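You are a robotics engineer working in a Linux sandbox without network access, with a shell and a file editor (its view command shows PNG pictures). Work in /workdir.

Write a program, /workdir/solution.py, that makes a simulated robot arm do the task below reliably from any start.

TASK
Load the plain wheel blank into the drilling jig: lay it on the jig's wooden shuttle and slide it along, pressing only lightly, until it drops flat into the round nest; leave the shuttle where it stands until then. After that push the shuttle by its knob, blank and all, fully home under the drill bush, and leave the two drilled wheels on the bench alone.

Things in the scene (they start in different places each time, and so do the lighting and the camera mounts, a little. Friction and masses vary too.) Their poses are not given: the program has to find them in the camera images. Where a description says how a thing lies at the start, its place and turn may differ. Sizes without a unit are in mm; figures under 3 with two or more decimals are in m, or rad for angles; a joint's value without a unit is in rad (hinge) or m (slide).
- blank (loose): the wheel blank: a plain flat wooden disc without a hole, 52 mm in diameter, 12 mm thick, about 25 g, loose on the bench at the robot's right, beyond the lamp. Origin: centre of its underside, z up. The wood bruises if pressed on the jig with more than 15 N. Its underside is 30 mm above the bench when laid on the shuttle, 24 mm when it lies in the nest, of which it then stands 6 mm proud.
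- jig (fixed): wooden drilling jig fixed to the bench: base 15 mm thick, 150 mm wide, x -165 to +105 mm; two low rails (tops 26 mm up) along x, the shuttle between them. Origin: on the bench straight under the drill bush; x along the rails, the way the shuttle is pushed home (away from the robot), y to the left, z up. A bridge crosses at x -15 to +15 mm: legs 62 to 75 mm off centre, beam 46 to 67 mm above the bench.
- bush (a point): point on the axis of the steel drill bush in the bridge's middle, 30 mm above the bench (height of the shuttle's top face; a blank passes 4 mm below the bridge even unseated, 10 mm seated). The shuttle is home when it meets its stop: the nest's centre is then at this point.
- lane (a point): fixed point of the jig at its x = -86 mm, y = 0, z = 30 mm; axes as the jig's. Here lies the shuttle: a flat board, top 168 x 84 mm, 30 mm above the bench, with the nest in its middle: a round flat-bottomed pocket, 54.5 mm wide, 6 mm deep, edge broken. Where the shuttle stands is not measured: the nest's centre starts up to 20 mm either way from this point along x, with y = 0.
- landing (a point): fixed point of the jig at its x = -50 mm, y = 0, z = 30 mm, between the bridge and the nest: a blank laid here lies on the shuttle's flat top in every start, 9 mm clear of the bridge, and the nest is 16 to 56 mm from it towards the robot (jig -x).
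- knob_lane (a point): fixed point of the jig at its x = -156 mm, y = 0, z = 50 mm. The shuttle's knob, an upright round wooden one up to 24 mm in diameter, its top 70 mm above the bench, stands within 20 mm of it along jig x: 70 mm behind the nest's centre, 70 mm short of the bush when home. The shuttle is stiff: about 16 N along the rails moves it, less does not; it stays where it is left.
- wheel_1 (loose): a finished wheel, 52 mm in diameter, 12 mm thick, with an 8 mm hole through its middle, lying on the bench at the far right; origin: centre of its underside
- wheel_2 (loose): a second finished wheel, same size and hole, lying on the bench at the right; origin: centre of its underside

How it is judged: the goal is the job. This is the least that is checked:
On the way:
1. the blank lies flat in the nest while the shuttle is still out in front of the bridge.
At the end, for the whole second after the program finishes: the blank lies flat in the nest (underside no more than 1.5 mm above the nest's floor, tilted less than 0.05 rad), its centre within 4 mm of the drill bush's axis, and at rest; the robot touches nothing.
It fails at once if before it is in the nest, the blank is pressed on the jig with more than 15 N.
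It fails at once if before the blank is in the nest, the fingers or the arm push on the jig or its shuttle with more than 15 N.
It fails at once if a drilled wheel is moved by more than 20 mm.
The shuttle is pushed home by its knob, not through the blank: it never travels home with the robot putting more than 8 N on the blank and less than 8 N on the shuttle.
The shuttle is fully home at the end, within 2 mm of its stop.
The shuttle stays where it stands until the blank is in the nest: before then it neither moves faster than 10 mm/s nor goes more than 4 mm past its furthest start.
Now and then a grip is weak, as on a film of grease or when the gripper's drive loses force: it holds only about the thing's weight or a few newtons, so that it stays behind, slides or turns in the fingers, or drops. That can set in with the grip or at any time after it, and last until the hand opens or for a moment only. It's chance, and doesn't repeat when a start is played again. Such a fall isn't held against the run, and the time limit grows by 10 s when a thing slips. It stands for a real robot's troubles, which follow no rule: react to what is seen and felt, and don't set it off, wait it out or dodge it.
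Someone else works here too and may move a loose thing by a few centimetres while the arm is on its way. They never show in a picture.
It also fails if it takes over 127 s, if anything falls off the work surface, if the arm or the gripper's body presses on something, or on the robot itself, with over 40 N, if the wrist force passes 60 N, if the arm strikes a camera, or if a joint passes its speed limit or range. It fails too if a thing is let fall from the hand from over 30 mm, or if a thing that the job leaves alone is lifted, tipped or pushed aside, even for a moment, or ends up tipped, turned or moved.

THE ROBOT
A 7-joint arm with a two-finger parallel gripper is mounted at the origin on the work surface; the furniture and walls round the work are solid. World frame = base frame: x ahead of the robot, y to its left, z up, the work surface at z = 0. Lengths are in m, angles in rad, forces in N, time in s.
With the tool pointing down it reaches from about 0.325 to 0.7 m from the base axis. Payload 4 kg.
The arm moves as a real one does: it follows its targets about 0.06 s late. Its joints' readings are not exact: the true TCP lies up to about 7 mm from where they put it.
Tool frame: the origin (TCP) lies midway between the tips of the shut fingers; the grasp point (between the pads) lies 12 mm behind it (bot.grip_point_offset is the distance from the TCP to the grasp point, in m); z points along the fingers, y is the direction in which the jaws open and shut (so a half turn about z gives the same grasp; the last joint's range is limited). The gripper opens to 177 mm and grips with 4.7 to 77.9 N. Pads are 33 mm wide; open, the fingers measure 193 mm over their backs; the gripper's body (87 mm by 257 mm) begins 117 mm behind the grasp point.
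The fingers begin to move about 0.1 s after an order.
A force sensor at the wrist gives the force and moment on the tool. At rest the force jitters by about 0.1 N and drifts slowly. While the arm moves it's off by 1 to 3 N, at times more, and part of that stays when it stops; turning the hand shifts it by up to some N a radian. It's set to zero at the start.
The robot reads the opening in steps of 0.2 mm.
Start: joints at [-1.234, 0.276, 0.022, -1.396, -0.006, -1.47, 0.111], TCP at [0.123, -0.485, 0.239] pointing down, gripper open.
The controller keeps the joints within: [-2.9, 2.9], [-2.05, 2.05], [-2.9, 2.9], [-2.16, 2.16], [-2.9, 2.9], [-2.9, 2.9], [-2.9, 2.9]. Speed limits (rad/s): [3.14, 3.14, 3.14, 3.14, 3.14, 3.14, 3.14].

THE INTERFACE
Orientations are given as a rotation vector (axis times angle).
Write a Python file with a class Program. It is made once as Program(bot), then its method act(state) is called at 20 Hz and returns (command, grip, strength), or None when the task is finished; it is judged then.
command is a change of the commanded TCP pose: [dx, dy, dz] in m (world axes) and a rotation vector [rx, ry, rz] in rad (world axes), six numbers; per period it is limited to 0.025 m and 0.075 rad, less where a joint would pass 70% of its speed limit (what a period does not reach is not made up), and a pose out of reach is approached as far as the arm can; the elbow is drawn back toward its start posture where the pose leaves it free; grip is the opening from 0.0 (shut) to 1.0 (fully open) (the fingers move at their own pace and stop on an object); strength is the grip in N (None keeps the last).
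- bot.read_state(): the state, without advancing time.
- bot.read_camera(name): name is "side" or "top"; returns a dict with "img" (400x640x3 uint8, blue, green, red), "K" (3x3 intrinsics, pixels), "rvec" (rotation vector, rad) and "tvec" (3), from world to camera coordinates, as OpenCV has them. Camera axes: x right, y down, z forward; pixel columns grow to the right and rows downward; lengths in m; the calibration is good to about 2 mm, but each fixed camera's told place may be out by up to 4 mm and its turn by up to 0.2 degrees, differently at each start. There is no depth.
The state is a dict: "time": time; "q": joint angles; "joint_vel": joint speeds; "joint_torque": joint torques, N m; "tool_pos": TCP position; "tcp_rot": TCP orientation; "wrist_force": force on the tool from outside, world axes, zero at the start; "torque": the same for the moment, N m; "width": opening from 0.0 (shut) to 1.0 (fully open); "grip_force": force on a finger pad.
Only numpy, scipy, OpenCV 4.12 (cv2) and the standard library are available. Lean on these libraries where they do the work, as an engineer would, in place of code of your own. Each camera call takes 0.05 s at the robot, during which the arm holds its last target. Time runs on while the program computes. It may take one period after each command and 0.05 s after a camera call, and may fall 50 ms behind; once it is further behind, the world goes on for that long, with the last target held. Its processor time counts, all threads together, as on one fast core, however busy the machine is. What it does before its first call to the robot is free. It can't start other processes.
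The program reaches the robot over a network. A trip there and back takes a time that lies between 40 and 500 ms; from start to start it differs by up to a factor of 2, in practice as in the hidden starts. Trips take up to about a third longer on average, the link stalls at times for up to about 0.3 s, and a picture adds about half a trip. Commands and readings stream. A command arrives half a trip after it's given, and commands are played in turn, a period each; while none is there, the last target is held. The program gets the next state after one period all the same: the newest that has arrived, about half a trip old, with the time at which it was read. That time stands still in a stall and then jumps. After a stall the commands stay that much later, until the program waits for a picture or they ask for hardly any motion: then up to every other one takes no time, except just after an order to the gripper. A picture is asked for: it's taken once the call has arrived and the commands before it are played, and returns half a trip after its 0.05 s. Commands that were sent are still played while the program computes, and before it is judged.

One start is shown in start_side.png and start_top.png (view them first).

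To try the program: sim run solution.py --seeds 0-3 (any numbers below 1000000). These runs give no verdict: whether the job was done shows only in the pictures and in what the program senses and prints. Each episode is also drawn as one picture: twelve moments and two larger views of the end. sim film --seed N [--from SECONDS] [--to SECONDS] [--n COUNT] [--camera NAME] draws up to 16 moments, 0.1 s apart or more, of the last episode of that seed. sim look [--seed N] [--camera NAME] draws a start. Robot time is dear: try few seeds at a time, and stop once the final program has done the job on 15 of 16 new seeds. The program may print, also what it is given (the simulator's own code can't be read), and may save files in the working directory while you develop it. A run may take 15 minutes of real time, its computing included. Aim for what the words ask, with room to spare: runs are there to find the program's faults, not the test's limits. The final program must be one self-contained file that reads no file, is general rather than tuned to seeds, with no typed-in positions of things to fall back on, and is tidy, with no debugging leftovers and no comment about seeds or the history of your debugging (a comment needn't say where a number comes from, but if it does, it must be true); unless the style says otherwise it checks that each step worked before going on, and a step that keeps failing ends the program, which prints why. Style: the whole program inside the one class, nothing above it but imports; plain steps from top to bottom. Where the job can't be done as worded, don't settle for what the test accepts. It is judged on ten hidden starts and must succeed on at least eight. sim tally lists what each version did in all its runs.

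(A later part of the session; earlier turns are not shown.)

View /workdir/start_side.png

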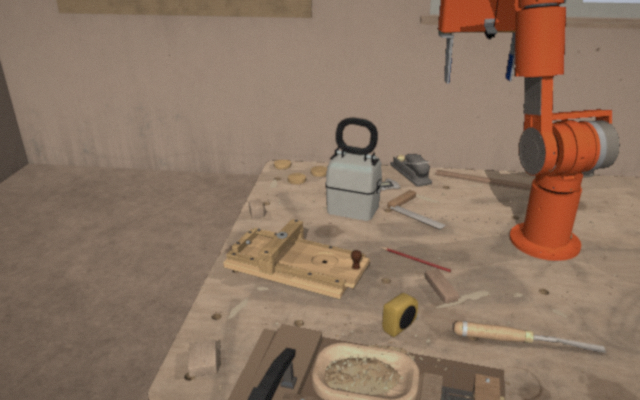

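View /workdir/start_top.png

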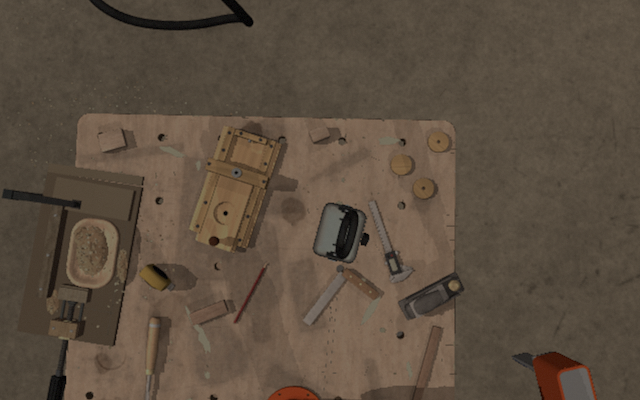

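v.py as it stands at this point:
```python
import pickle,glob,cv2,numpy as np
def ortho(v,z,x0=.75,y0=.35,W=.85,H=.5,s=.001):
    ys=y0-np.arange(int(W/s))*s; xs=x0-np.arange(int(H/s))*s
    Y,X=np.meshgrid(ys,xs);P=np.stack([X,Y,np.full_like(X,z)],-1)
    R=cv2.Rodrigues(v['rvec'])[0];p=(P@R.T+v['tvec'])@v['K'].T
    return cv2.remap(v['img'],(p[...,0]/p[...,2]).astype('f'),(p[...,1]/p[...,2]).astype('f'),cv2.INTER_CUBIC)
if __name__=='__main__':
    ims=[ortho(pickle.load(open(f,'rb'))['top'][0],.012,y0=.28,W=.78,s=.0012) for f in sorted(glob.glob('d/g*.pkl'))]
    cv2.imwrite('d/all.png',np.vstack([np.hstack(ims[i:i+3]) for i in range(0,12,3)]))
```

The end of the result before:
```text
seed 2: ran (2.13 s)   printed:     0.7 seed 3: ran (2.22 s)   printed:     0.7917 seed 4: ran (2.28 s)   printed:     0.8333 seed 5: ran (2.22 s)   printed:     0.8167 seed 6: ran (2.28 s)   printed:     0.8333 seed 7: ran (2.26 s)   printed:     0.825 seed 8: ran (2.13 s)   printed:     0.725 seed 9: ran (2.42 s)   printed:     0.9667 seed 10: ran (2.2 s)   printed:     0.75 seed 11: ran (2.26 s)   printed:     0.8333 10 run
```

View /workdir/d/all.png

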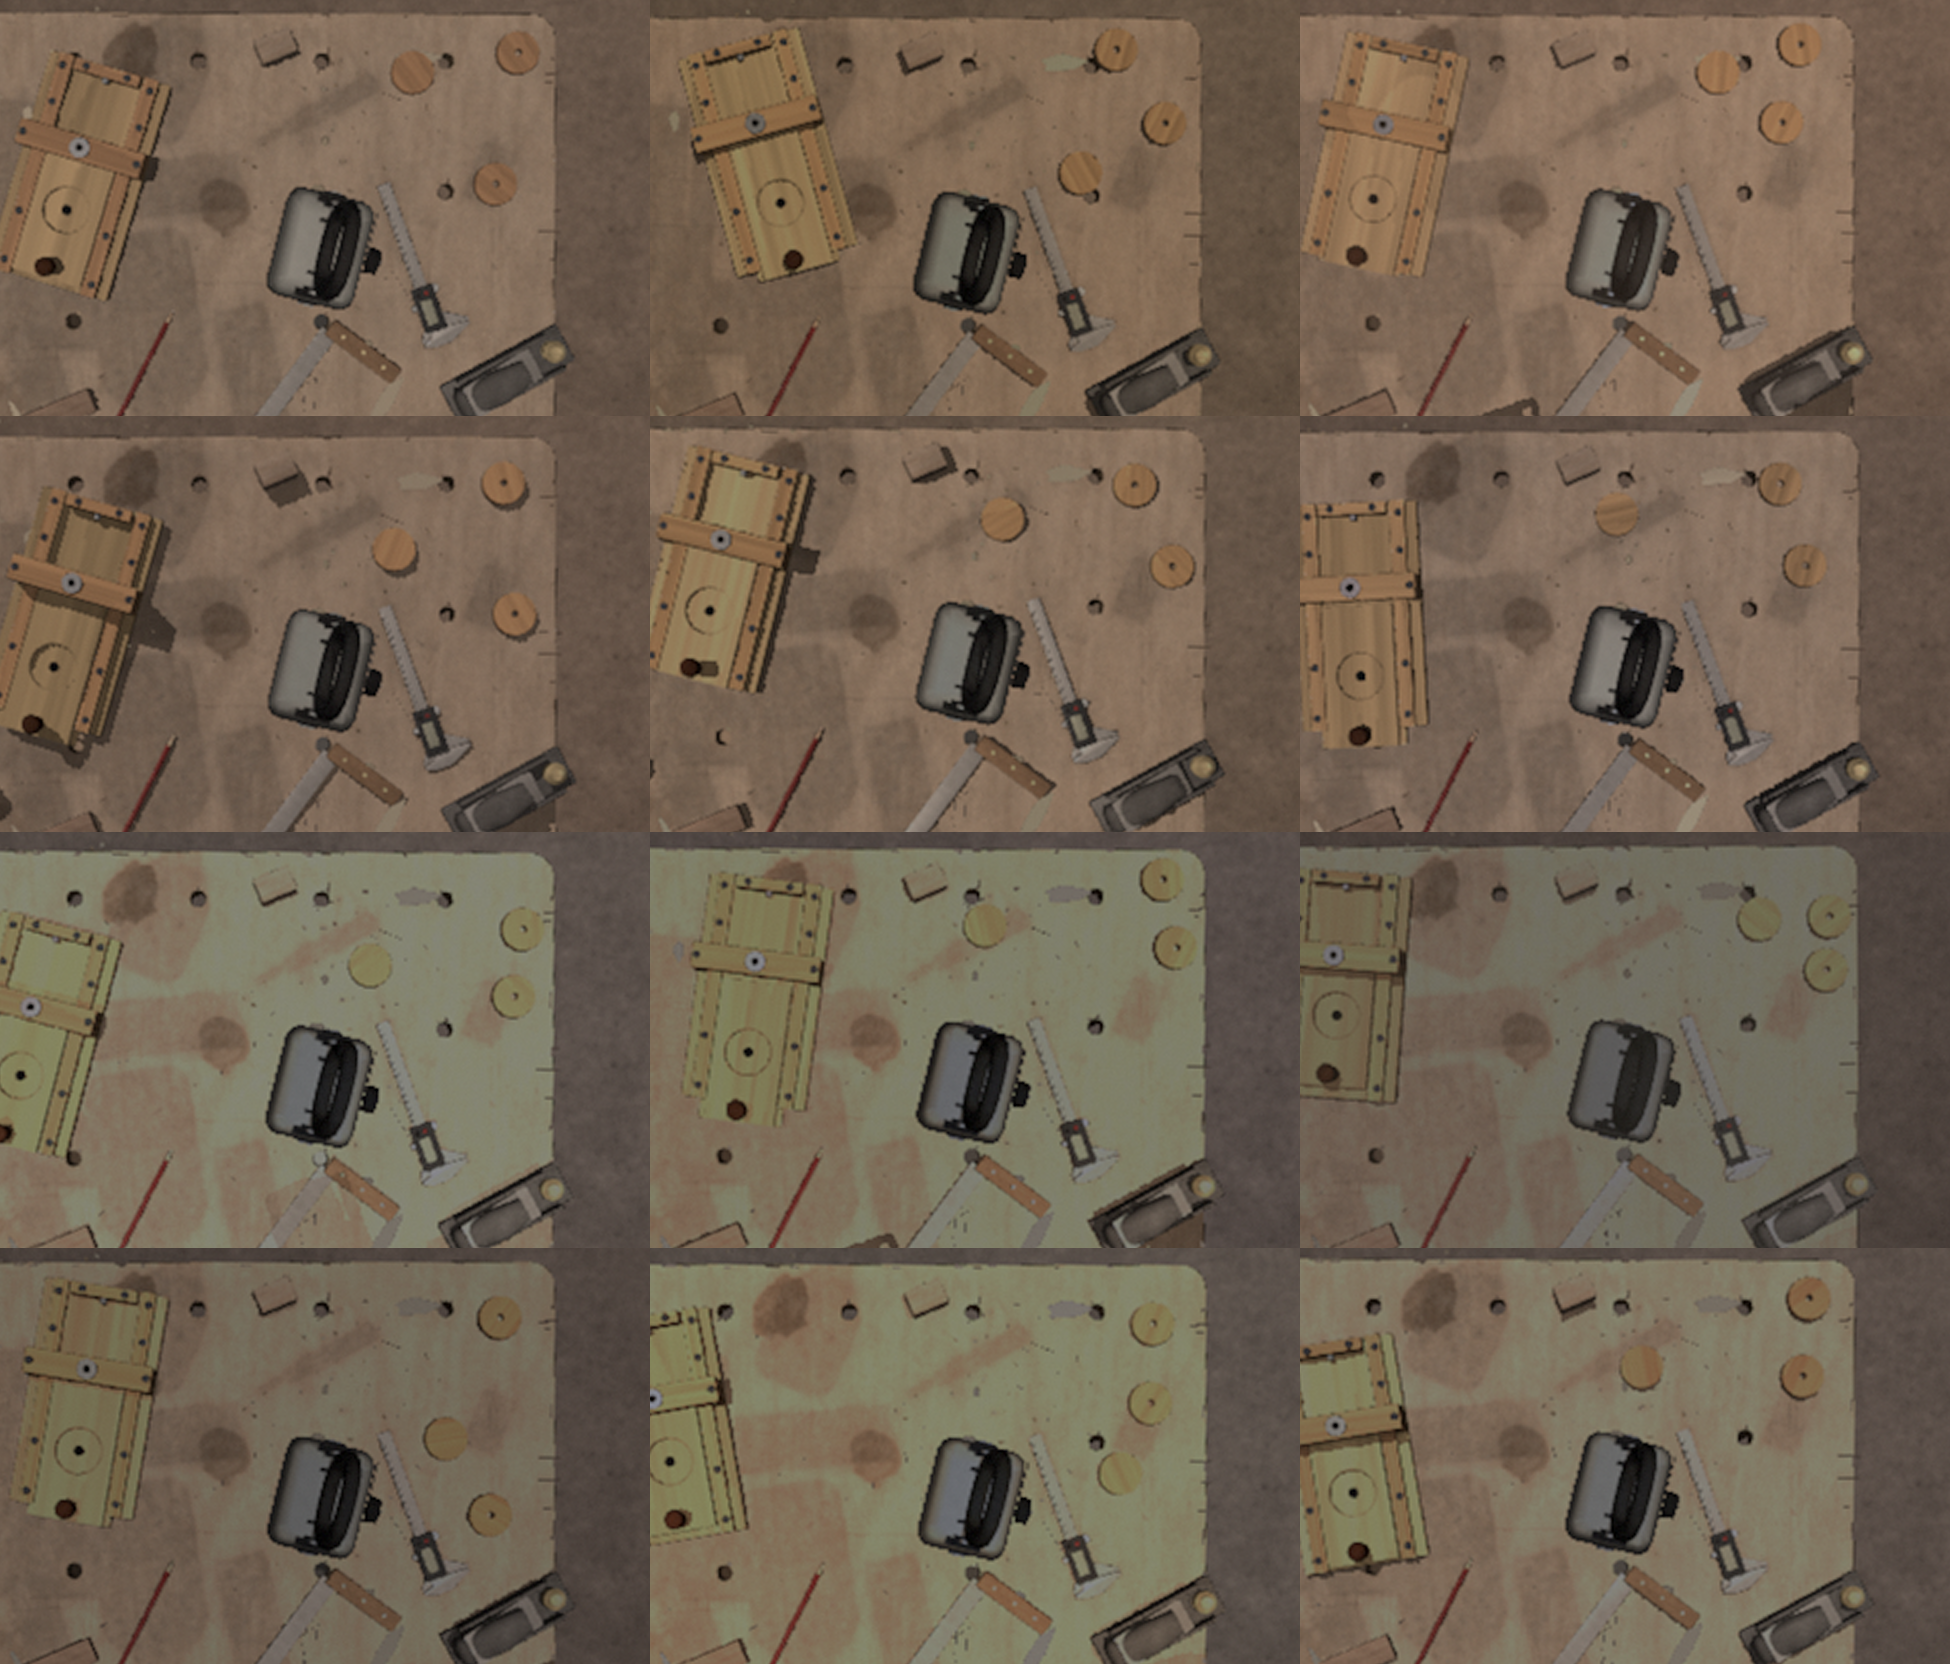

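```bash
cd /workdir; cat > v2.py <<'E'
from v import *
ims=[]
for f in sorted(glob.glob('d/g*.pkl')):
    v=pickle.load(open(f,'rb'))['top'][0]
    o=ortho(v,.012,y0=.4,W=.9,s=.002)
    print(f,np.median(o[60:100,190:230].reshape(-1,3),0),v['img'].reshape(-1,3).max(0))
    b=cv2.GaussianBlur(o.astype('f'),(0,0),.7)+1
    c=np.log(b[...,2]*b[...,1])/2-np.log(b[...,0]);h=np.log(b[...,2]/b[...,1])
    ims.append(np.hstack([o]+[cv2.cvtColor(np.clip((x-np.median(x))*k+100,0,255).astype('u1'),8) for x,k in((c,500),(h,1000))]))
cv2.imwrite('d/all.png',np.vstack([ims[i] for i in (0,3,6,8,10,11)]))
E
python3 v2.py
```

View /workdir/d/all.png

```text
d/g0_866.pkl [ 93. 112. 133.] [144 151 172]
d/g0_867.pkl [ 85. 106. 130.] [124 138 149]
d/g1_1013.pkl [ 96. 117. 142.] [151 166 167]
d/g1_1016.pkl [ 89. 106. 127.] [126 149 153]
d/g1_947.pkl [ 92. 112. 135.] [149 151 155]
d/g1_949.pkl [ 95. 112. 134.] [150 157 171]
d/g1_950.pkl [109. 132. 132.] [145 140 139]
d/g1_952.pkl [102. 126. 127.] [142 135 135]
d/g1_980.pkl [ 94. 110. 113.] [119 117 119]
d/g1_983.pkl [ 88. 105. 116.] [123 120 123]
d/g1_986.pkl [102. 130. 132.] [149 141 140]
d/g1_989.pkl [ 99. 120. 130.] [140 136 137]
```

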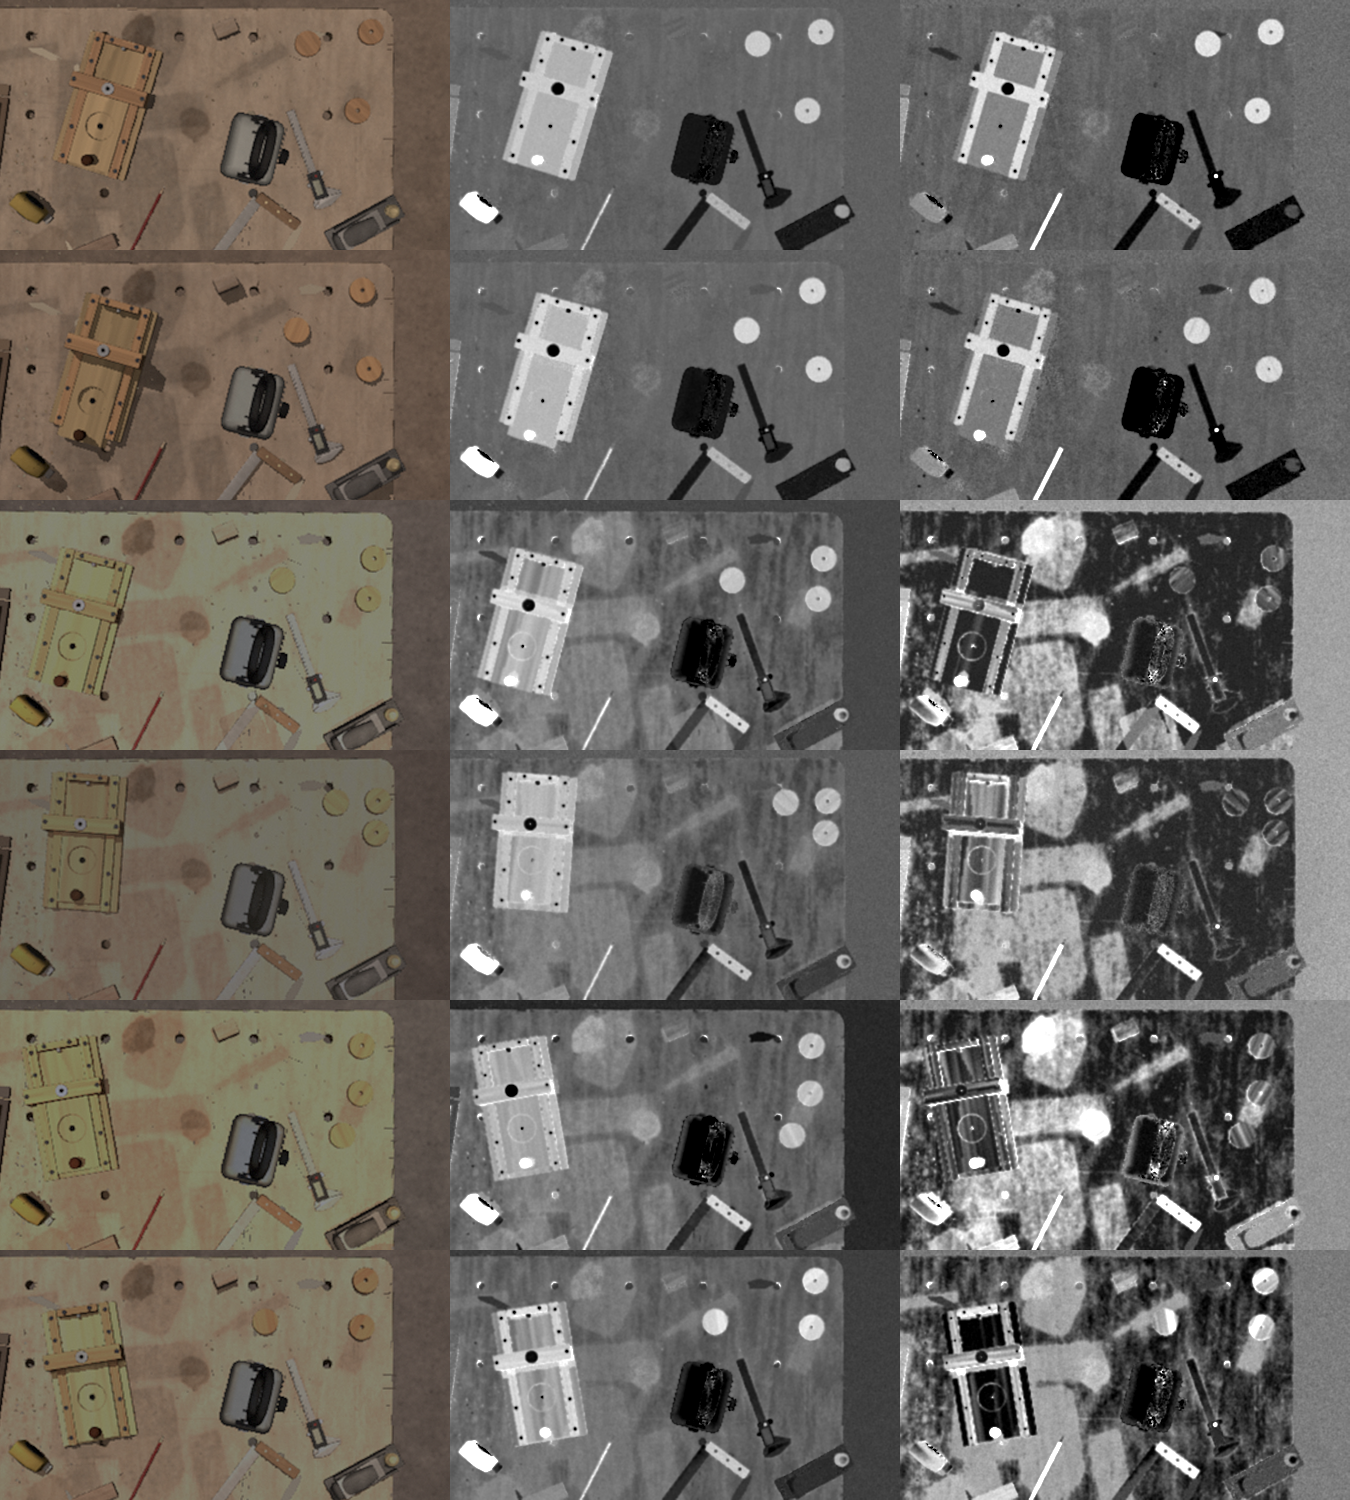

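```bash
cd /workdir; cat > v3.py <<'E'
from v import *
from scipy import ndimage as ni
def back(v,px,z):
    R=cv2.Rodrigues(v['rvec'])[0];c=-R.T@v['tvec'];d=np.c_[px,np.ones(len(px))]@np.linalg.inv(v['K']).T@R
    return (c+d*((z-c[2])/d[:,2])[:,None])[:,:2]
def spots(v):
    g=v['img'][...,1:].mean(2).astype('f')
    bg=cv2.medianBlur(g.astype('u1'),9).astype('f')+1
    d=cv2.GaussianBlur(1-g/bg,(0,0),.9)
    r,c=np.nonzero((d==ni.maximum_filter(d,5))&(d>.15))
    k=(r>0)&(r<399)&(c>0)&(c<639);r,c=r[k],c[k]
    sub=lambda a,b,e:.5*(a-e)/(a-2*b+e-1e-9)
    return np.c_[c+sub(d[r,c-1],d[r,c],d[r,c+1]),r+sub(d[r-1,c],d[r,c],d[r+1,c])],d[r,c]
allp=[];ims=[]
for f in sorted(glob.glob('d/g*.pkl')):
    v=pickle.load(open(f,'rb'))['top'][0]
    p,s=spots(v)
    b=cv2.GaussianBlur(v['img'].astype('f'),(0,0),1.5)+1
    kn=np.log(b[...,2]/b[...,1]);kn=cv2.GaussianBlur(kn,(0,0),2);kn[:120]=0;kn[265:]=0;kn[:,:185]=0;kn[:,290:]=0
    r,c=np.unravel_index(kn.argmax(),kn.shape);K=back(v,np.array([[c,r]]),.06)[0]
    P=back(v,p,.024);dd=np.linalg.norm(P-K,axis=1)
    i=np.argmax(s*(abs(dd-.07)<.005)*(P[:,0]-K[0]>.06));N=P[i];u=(N-K)/dd[i]
    B=back(v,p,.067);j=np.argmax(s*(abs((B-N)@[-u[1],u[0]])<.012)*(abs((B-N)@u-.086)<.025));O=B[j]
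    u=(O-N)/np.linalg.norm(O-N);A=np.array([u,[-u[1],u[0]]])
    print(f,O.round(3),np.degrees(np.arctan2(u[1],u[0])).round(1),np.linalg.norm(O-N).round(4),K.round(3),s[i],s[j])
    L=(back(v,p,.026)-O)@A.T;L2=(B-O)@A.T
    L[abs(L2[:,0])<.012]=L2[abs(L2[:,0])<.012]
    k=(abs(L[:,1])<.08)&(L[:,0]>-.17)&(L[:,0]<.11);allp.append(np.c_[L[k]*1000,s[k]])
allp=np.vstack(allp)
from scipy.cluster.hierarchy import fclusterdata
l=fclusterdata(allp[:,:2],3,'distance')
for i in set(l):
    if (l==i).sum()>7:print((l==i).sum(),allp[l==i].mean(0).round(2),allp[l==i].std(0).round(2))
o=pickle.load(open('d/g0_866.pkl','rb'))
def tri(a,b):
    M=[o[c][0]['K']@np.c_[cv2.Rodrigues(o[c][0]['rvec'])[0],o[c][0]['tvec']] for c in('top','side')]
    X=cv2.triangulatePoints(M[0],M[1],np.array(a,float),np.array(b,float));return (X[:3]/X[3]).ravel()
cv2.imwrite('d/s.png',cv2.resize(o['side'][0]['img'][100:240,300:440],None,fx=5,fy=5))
print(tri([358,232],[353,121]),tri([352,208],[340,152]),tri([230.5,181.7],[290,246]))
E
python3 v3.py
```

View /workdir/d/s.png

```text
d/g0_866.pkl [0.569 0.177] -16.6 0.0736 [0.431 0.216] 0.8152819 0.54024166
d/g0_867.pkl [0.597 0.147] 15.3 0.0935 [0.44  0.105] 0.84671587 0.57435817
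d/g1_1013.pkl [0.595 0.173] -12.0 0.0855 [0.442 0.205] 0.6872267 0.49292067
d/g1_1016.pkl [0.545 0.186] -16.1 0.1003 [0.383 0.233] 0.84913504 0.5812924
d/g1_947.pkl [0.596 0.187] -14.1 0.0823 [0.447 0.223] 0.85221636 0.53510123
d/g1_949.pkl [0.541 0.211] 3.1 0.1022 [0.37  0.201] 0.83740556 0.7133249
d/g1_950.pkl [0.537 0.233] -14.6 0.0812 [0.393 0.262] 0.84790313 0.6137639
d/g1_952.pkl [0.588 0.147] -7.6 0.1034 [0.417 0.169] 0.7749505 0.5524979
d/g1_980.pkl [0.596 0.229] -4.3 0.0666 [0.459 0.237] 0.69564956 0.46262807
d/g1_983.pkl [0.599 0.169] -9.2 0.0937 [0.437 0.193] 0.8746215 0.65985286
d/g1_986.pkl [0.564 0.266] 9.6 0.0712 [0.425 0.24 ] 0.82087123 0.5984689
d/g1_989.pkl [0.533 0.227] 9.6 0.0772 [0.387 0.202] 0.8264639 0.5379584
12 [-90.    54.01   0.45] [0.26 0.21 0.03]
12 [89.9  54.    0.44] [0.3  0.45 0.03]
8 [ 61.96 -77.6    0.26] [2.45 0.43 0.05]
12 [44.93 54.    0.43] [0.34 0.33 0.02]
9 [73.47 41.31  0.27] [2.56 1.3  0.09]
8 [23.73 41.69  0.26] [2.12 0.84 0.09]
12 [ 97.24 -23.81   0.37] [0.85 0.44 0.06]
12 [87.55 -6.83  0.37] [0.93 1.97 0.09]
11 [ 90.55 -39.21   0.38] [2.18 1.77 0.06]
12 [97.71 26.48  0.42] [0.66 0.5  0.04]
10 [88.31  8.87  0.35] [0.88 1.62 0.08]
12 [ 89.74 -54.33   0.42] [0.23 0.38 0.04]
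12 [ 44.87 -54.08   0.41] [0.26 0.41 0.04]
12 [-150.03   54.      0.45] [0.24 0.22 0.03]
12 [-0.31 67.57  0.45] [0.19 0.32 0.05]
12 [0.   0.   0.57] [0.   0.   0.07]
10 [-13.66  66.47   0.39] [0.39 2.25 0.12]
8 [-37.6  -77.66   0.23] [2.97 0.56 0.06]
9 [-81.66 -77.83   0.25] [2.08 0.34 0.06]
12 [-90.02 -54.16   0.39] [0.38 0.33 0.03]
12 [-150.    -54.19    0.39] [0.21 0.52 0.03]
12 [ -0.21 -68.25   0.39] [0.27 0.18 0.03]
11 [-13.81  44.65   0.27] [1.41 2.25 0.09]
11 [-14.45 -43.23   0.27] [1.87 1.86 0.07]
16 [-51.95 -42.69   0.22] [6.07 0.38 0.05]
9 [-31.66 -42.78   0.21] [3.21 0.48 0.02]
8 [-135.67  -42.61    0.21] [2.74 0.35 0.04]
10 [-89.81 -42.42   0.2 ] [4.13 0.41 0.03]
8 [-121.95  -62.2     0.23] [2.5  1.11 0.08]
11 [-15.56 -62.96   0.32] [1.43 1.24 0.11]
[ 0.45382841 -0.10861155  0.23634459] [ 0.49544158 -0.1027574   0.15816957] [0.56612839 0.17711882 0.0598134 ]
```

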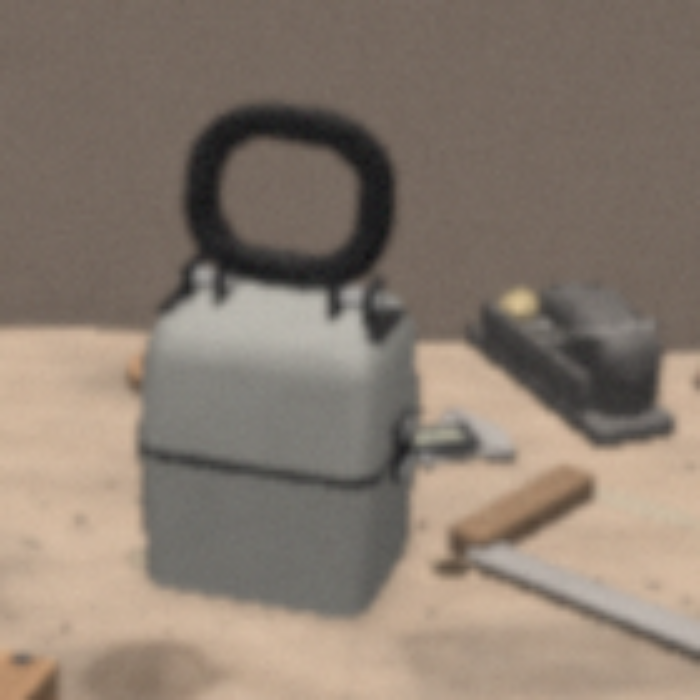

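```bash
cd /workdir; cat > ex.py <<'E'
import numpy as np, pickle, os
from scipy.spatial.transform import Rotation as Rot
class Program:
    def __init__(s,bot):
        s.bot=bot;s.g=s.run();s.log=[];s.pics=[];s.grip=1.;s.tag=''
    def act(s,st):
        s.st=st
        if not s.log:
            s.p=st['tool_pos'].copy();s.R=Rot.from_rotvec(st['tcp_rot'])
        s.log.append((s.tag,s.p.copy(),st))
        r=next(s.g,None)
        if r is None: pickle.dump((s.log,s.pics),open('/workdir/d/ex.pkl','wb'))
        return r
    def step(s,p,R=None):
        R=s.R if R is None else R
        c=np.r_[p-s.p,(R*s.R.inv()).as_rotvec()];s.p=np.array(p,float);s.R=R
        return c,s.grip,20
    def wait(s,t):
        for _ in range(int(t*20)):yield s.step(s.p)
    def move(s,p,yaw,v=.25):
        p=np.array(p);R=Rot.from_euler('z',yaw)*Rot.from_euler('x',np.pi);p0,R0=s.p,s.R;w=(R*R0.inv()).as_rotvec()
        n=int(max(np.linalg.norm(p-p0)/v,np.linalg.norm(w)/.9,.3)*1.5*20)
        for i in range(1,n+1):
            u=i/n;u=u*u*(3-2*u)
            yield s.step(p0+u*(p-p0),Rot.from_rotvec(w*u)*R0)
        yield from s.wait(.7)
        print(s.tag,(s.st['tool_pos']-s.p).round(4),np.degrees((Rot.from_rotvec(s.st['tcp_rot'])*s.R.inv()).as_rotvec()).round(2),s.st['q'].round(2),s.st['wrist_force'].round(2),s.st['width'],s.st['time'])
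    def pic(s):
        s.pics.append((s.st,s.bot.read_camera('top'),s.bot.read_camera('side')))
    def run(s):
        s.grip=.5
        yield from s.move([.45,-.35,.24],-.5)
        yield from s.move([.62,-.25,.13],0)
        s.pic()
        yield from s.move([.665,-.25,.13],0)
        yield from s.move([.67,-.26,.05],0)
        yield from s.move([.62,-.1,.13],0)
        yield from s.move([.60,.04,.13],0)
        s.grip=0
        yield from s.move([.58,.02,.015],0)
        s.pic()
        s.tag='touch';f0=s.st['wrist_force'][2]
        while s.st['wrist_force'][2]-f0<8 and s.p[2]>-.015: yield s.step(s.p-[0,0,.00015])
        yield from s.wait(1)
        for _ in range(20): yield s.step(s.p+[0,0,.00015])
        s.tag='up'
        yield from s.move([.58,.02,.13],0)
        s.grip=.4
        yield from s.move([.55,.4,.13],1.57)
        s.pic()
        s.grip=0
        yield from s.move([.55,.4,.13],0)
        s.pic()
E
sim run ex.py --seeds 0; python3 -c "
import pickle,cv2,numpy as np
log,pics=pickle.load(open('d/ex.pkl','rb'))
for t,p,s in log:
    if t=='touch' and p[2]<.008:print(round(s['time'],2),(p[2]*1000).round(2),(s['tool_pos']*1000).round(2),s['wrist_force'].round(2))
cv2.imwrite('d/all.png',np.vstack([np.hstack([a['img'],b['img']]) for s,a,b in pics]))
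"
```

View /workdir/d/all.png

```text
seed 0: ran (33.7 s)
  peaks (forces smoothed over 0.04 s; joint_speed as a share of its limit): {'wrist_N': 12.94, 'joint_speed': 0.27}
  printed:
     [-0.0035 -0.0023  0.0017] [-0.25 -0.02 -0.28] [-0.73  0.4   0.25 -1.21 -0.1  -1.54  0.01] [-0.46  0.01 -0.33] 0.49993235625704624 2.6667
     [-0.0036 -0.0035  0.0019] [-0.21 -0.14 -0.37] [-0.45  0.66  0.28 -1.08 -0.18 -1.42 -0.2 ] [-0.9  -0.15 -0.08] 0.49993235625704624 4.725
     [-0.0027 -0.0018  0.0021] [-0.21 -0.19 -0.24] [-0.39  0.78  0.26 -0.86 -0.19 -1.52 -0.2 ] [-0.93  0.07 -0.07] 0.49993235625704624 6.7417
     [-0.0036 -0.003   0.0016] [-0.16 -0.11 -0.36] [-0.39  0.85  0.2  -0.95 -0.16 -1.35 -0.21] [-0.79  0.04  0.03] 0.49993235625704624 7.8833
     [-0.0044 -0.0033  0.0018] [-0.18 -0.03 -0.44] [-0.16  0.58  0.13 -1.22 -0.08 -1.35 -0.02] [-0.75 -0.6  -0.15] 0.49993235625704624 9.6917
     [-0.0028 -0.0015  0.0015] [-0.14 -0.16 -0.3 ] [ 0.08  0.52  0.12 -1.31 -0.06 -1.3   0.21] [-1.28 -0.16 -0.74] 0.49993235625704624 11.1833
     [-0.003  -0.0025  0.0021] [-0.17 -0.14 -0.33] [ 0.08  0.59  0.06 -1.54 -0.04 -1.01  0.16] [-0.62  0.11 -0.06] 0.0020744081172491546 12.5833
    up [-0.0038 -0.001  -0.0002] [-0.15  0.03 -0.2 ] [ 0.1   0.49  0.04 -1.37 -0.02 -1.28  0.15] [-0.83 -0.32 -0.16] 0.0020744081172491546 23.475
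    up [-0.002  -0.0032  0.0019] [ 0.   -0.28 -0.28] [ 0.54  0.68  0.34 -1.04 -0.22 -1.44 -0.73] [-1.06 -1.3   0.17] 0.4003607666290868 26.8
    up [-0.0027  0.0002  0.0011] [-0.1  -0.16 -0.24] [ 0.71  0.74  0.01 -0.95 -0.01 -1.45  0.72] [-0.78 -0.19  0.02] 0.0020744081172491546 31.1667
seed 0 drawn, picture: /workdir/pics/film_13_0.png
1 run
15.81 7.95 [577.4   18.52  10.91] [-0.74 -0.22 -0.1 ]
15.87 7.8 [577.29  18.49  10.69] [-0.81  0.13 -0.19]
15.95 7.65 [577.19  18.47  10.39] [-0.85  0.28 -0.14]
16.0 7.5 [577.15  18.47  10.25] [-0.88  0.11  0.12]
16.05 7.35 [577.11  18.45  10.08] [-0.93 -0.15 -0.05]
16.1 7.2 [577.1   18.45   9.93] [-0.61  0.11  0.03]
16.12 7.05 [577.08  18.47   9.84] [-0.77  0.07 -0.22]
16.18 6.9 [577.07  18.47   9.68] [-0.98  0.   -0.01]
16.25 6.75 [577.04  18.45   9.44] [-0.8  -0.22  0.05]
16.3 6.6 [577.03  18.44   9.29] [-0.85 -0.3  -0.08]
16.35 6.45 [577.04  18.43   9.15] [-1.12 -0.23  0.21]
16.39 6.3 [577.01  18.43   9.  ] [-1.35 -0.36  0.2 ]
16.4 6.15 [577.01  18.46   8.98] [-1.46 -0.36  0.13]
16.49 6.0 [577.    18.47   8.7 ] [-0.84 -0.08 -0.02]
16.55 5.85 [577.01  18.46   8.53] [-0.93  0.11 -0.04]
16.59 5.7 [577.01  18.45   8.41] [-0.95 -0.19 -0.21]
16.64 5.55 [576.99  18.44   8.26] [-0.94  0.15 -0.02]
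16.68 5.4 [576.99  18.45   8.2 ] [-0.97  0.14  0.08]
16.73 5.25 [577.02  18.46   8.07] [-0.93  0.31 -0.27]
16.77 5.1 [577.    18.44   7.89] [-1.06  0.05 -0.11]
16.84 4.95 [577.    18.45   7.71] [-0.58 -0.01 -0.24]
16.89 4.8 [577.01  18.43   7.55] [-0.45 -0.32 -0.09]
16.94 4.65 [577.01  18.45   7.4 ] [-0.82 -0.45 -0.29]
16.98 4.5 [577.    18.44   7.29] [-0.57 -0.3   0.03]
17.03 4.35 [577.01  18.46   7.14] [-0.86 -0.42  0.32]
17.1 4.2 [576.99  18.46   6.93] [-0.54 -0.1   0.29]
17.15 4.05 [577.01  18.44   6.79] [-1.01 -0.2   0.25]
17.2 3.9 [577.    18.45   6.64] [-0.7  -0.43 -0.03]
17.24 3.75 [577.    18.46   6.5 ] [-0.8  -0.36  0.11]
17.29 3.6 [576.98  18.45   6.35] [-0.9  -0.49 -0.05]
17.34 3.45 [577.    18.44   6.2 ] [-0.78 -0.46 -0.2 ]
17.4 3.3 [577.01  18.46   6.04] [-1.05 -0.53 -0.08]
17.43 3.15 [577.    18.45   5.95] [-0.91 -0.65 -0.36]
17.48 3.0 [577.    18.44   5.78] [-0.84 -0.63 -0.48]
17.52 2.85 [577.01  18.44   5.67] [-1.03 -0.48 -0.5 ]
17.57 2.7 [577.    18.45   5.51] [-1.2  -0.56 -0.62]
17.62 2.55 [577.    18.48   5.37] [-1.06 -0.45 -0.74]
17.67 2.4 [577.01  18.46   5.24] [-1.37 -0.63 -0.46]
17.72 2.25 [577.    18.44   5.08] [-1.56 -0.11 -0.5 ]
17.8 2.1 [577.    18.45   4.84] [-1.14 -0.16 -0.12]
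17.85 1.95 [576.99  18.45   4.68] [-1.13  0.05 -0.54]
17.9 1.8 [577.    18.44   4.54] [-1.06  0.06 -0.41]
17.93 1.65 [577.01  18.47   4.46] [-1.05  0.02 -0.25]
18.0 1.5 [577.01  18.44   4.24] [-1.05  0.01 -0.06]
18.05 1.35 [577.01  18.45   4.09] [-0.82 -0.22  0.11]
18.08 1.2 [577.    18.46   3.97] [-0.66 -0.03 -0.1 ]
18.16 1.05 [577.    18.46   3.76] [-0.81 -0.2  -0.15]
18.21 0.9 [576.99  18.43   3.6 ] [-1.17 -0.28 -0.31]
18.24 0.75 [577.02  18.46   3.52] [-1.17 -0.53 -0.37]
18.29 0.6 [577.    18.42   3.37] [-0.6  -0.33 -0.08]
18.34 0.45 [577.01  18.42   3.21] [-0.81 -0.6  -0.06]
18.38 0.3 [576.99  18.45   3.09] [-0.78 -0.31  0.2 ]
18.38 0.15 [576.99  18.45   3.09] [-0.78 -0.31  0.2 ]
18.5 -0.0 [577.    18.46   2.74] [-0.89 -0.65  0.12]
18.55 -0.15 [576.99  18.44   2.58] [-0.85 -0.35  0.38]
18.6 -0.3 [576.99  18.44   2.43] [-1.06 -0.27  0.24]
18.65 -0.45 [576.98  18.46   2.26] [-0.89 -0.16 -0.23]
18.68 -0.6 [577.    18.46   2.21] [-0.71 -0.25  0.04]
18.73 -0.75 [576.99  18.43   2.05] [-1.02 -0.21 -0.03]
18.8 -0.9 [576.99  18.48   1.83] [-0.97 -0.   -0.11]
18.85 -1.05 [576.99  18.45   1.67] [-0.96 -0.17 -0.12]
18.91 -1.2 [576.99  18.44   1.51] [-0.5  -0.48 -0.08]
18.96 -1.35 [577.    18.46   1.36] [-0.6  -0.43 -0.03]
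18.98 -1.5 [576.99  18.46   1.3 ] [-0.89 -0.6  -0.24]
19.01 -1.65 [577.    18.46   1.2 ] [-0.84 -0.64 -0.34]
19.1 -1.8 [577.01  18.45   0.94] [-0.55 -0.51  0.01]
19.13 -1.95 [576.99  18.45   0.82] [-0.64 -0.54 -0.02]
19.18 -2.1 [576.98  18.45   0.69] [-0.8  -0.11  0.05]
19.25 -2.25 [5.7698e+02 1.8460e+01 4.8000e-01] [-0.96 -0.11  0.03]
19.28 -2.4 [5.770e+02 1.845e+01 3.600e-01] [-0.98 -0.15 -0.18]
19.33 -2.55 [5.7699e+02 1.8440e+01 2.3000e-01] [-1.09 -0.32 -0.52]
19.39 -2.7 [5.7699e+02 1.8440e+01 6.0000e-02] [-0.95 -0.2  -0.33]
19.44 -2.85 [ 5.770e+02  1.846e+01 -9.000e-02] [-0.93 -0.12 -0.33]
19.48 -3.0 [ 5.770e+02  1.845e+01 -2.100e-01] [-0.96 -0.19 -0.34]
19.54 -3.15 [ 5.770e+02  1.844e+01 -3.900e-01] [-0.69 -0.27  0.05]
19.59 -3.3 [ 5.7699e+02  1.8450e+01 -5.5000e-01] [-0.59  0.15 -0.13]
19.63 -3.45 [577.01  18.44  -0.66] [-0.62  0.31  0.09]
19.7 -3.6 [577.    18.45  -0.78] [-0.8   0.14  0.88]
19.75 -3.75 [576.98  18.43  -0.81] [-0.99  0.16  1.94]
19.78 -3.9 [576.99  18.45  -0.82] [-0.74  0.34  2.52]
19.83 -4.05 [577.    18.44  -0.82] [-0.97  0.23  3.16]
19.88 -4.2 [576.99  18.44  -0.84] [-1.06  0.23  4.06]
19.92 -4.35 [577.    18.45  -0.84] [-0.92  0.12  4.72]
19.97 -4.5 [576.99  18.45  -0.86] [-1.11  0.03  6.13]
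20.06 -4.65 [577.    18.45  -0.87] [-1.64  0.17  7.97]
20.11 -4.65 [577.01  18.46  -0.88] [-1.74  0.09  8.88]
20.15 -4.65 [577.    18.44  -0.89] [-1.97  0.09  9.58]
20.2 -4.65 [576.99  18.44  -0.91] [-2.23  0.14 10.34]
20.25 -4.65 [576.98  18.46  -0.93] [-2.58  0.27 11.01]
20.29 -4.65 [576.99  18.47  -0.91] [-2.72  0.17 11.66]
20.32 -4.65 [576.99  18.46  -0.94] [-2.79  0.26 12.16]
20.37 -4.65 [577.    18.46  -0.92] [-3.16  0.05 13.01]
20.39 -4.65 [577.    18.44  -0.93] [-3.14  0.13 13.23]
20.48 -4.65 [577.    18.45  -0.92] [-3.03  0.13 12.91]
20.55 -4.65 [576.98  18.44  -0.94] [-3.09  0.09 12.7 ]
20.6 -4.65 [576.99  18.44  -0.93] [-2.9   0.08 12.74]
20.64 -4.65 [577.    18.48  -0.93] [-2.91 -0.08 12.65]
20.7 -4.65 [576.99  18.46  -0.92] [-2.95  0.22 12.54]
20.75 -4.65 [576.99  18.43  -0.92] [-2.91  0.12 12.58]
20.8 -4.65 [576.99  18.44  -0.93] [-2.87 -0.04 12.51]
20.85 -4.65 [577.    18.44  -0.92] [-2.98 -0.04 12.65]
20.9 -4.65 [577.    18.45  -0.92] [-2.86  0.06 12.48]
20.91 -4.65 [577.    18.46  -0.92] [-2.92  0.13 12.47]
20.94 -4.65 [576.98  18.44  -0.92] [-2.95 -0.02 12.51]
21.05 -4.65 [577.    18.44  -0.92] [-2.95  0.15 12.55]
21.1 -4.5 [576.97  18.46  -0.93] [-2.99  0.23 12.6 ]
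21.14 -4.35 [577.    18.45  -0.92] [-3.    0.18 12.55]
21.19 -4.2 [576.99  18.45  -0.93] [-2.79  0.1  12.47]
21.23 -4.05 [576.99  18.45  -0.94] [-2.71  0.12 12.38]
21.28 -3.9 [576.99  18.45  -0.93] [-2.86  0.2  12.29]
21.34 -3.75 [577.01  18.44  -0.92] [-2.82 -0.05 12.17]
21.38 -3.6 [576.99  18.47  -0.92] [-2.85  0.06 12.02]
21.43 -3.45 [576.98  18.44  -0.93] [-2.8  -0.04 11.96]
21.49 -3.3 [576.99  18.46  -0.92] [-2.81  0.1  11.97]
21.55 -3.15 [577.    18.45  -0.91] [-2.91  0.21 11.9 ]
21.6 -3.0 [576.99  18.46  -0.91] [-2.54 -0.03 11.93]
21.65 -2.85 [576.99  18.45  -0.92] [-2.61  0.25 11.83]
21.7 -2.7 [576.99  18.44  -0.94] [-2.720e+00  1.000e-02  1.167e+01]
21.75 -2.55 [576.98  18.45  -0.92] [-2.65  0.36 11.63]
21.81 -2.4 [576.98  18.44  -0.92] [-2.61  0.11 11.62]
21.85 -2.25 [576.99  18.46  -0.92] [-2.45  0.11 11.73]
21.9 -2.1 [576.99  18.45  -0.92] [-2.5   0.05 11.64]
21.95 -1.95 [576.99  18.45  -0.92] [-2.46 -0.02 11.6 ]
21.98 -1.8 [576.98  18.45  -0.92] [-2.42  0.06 11.67]
22.02 -1.65 [576.99  18.44  -0.93] [-2.29  0.06 11.62]
```

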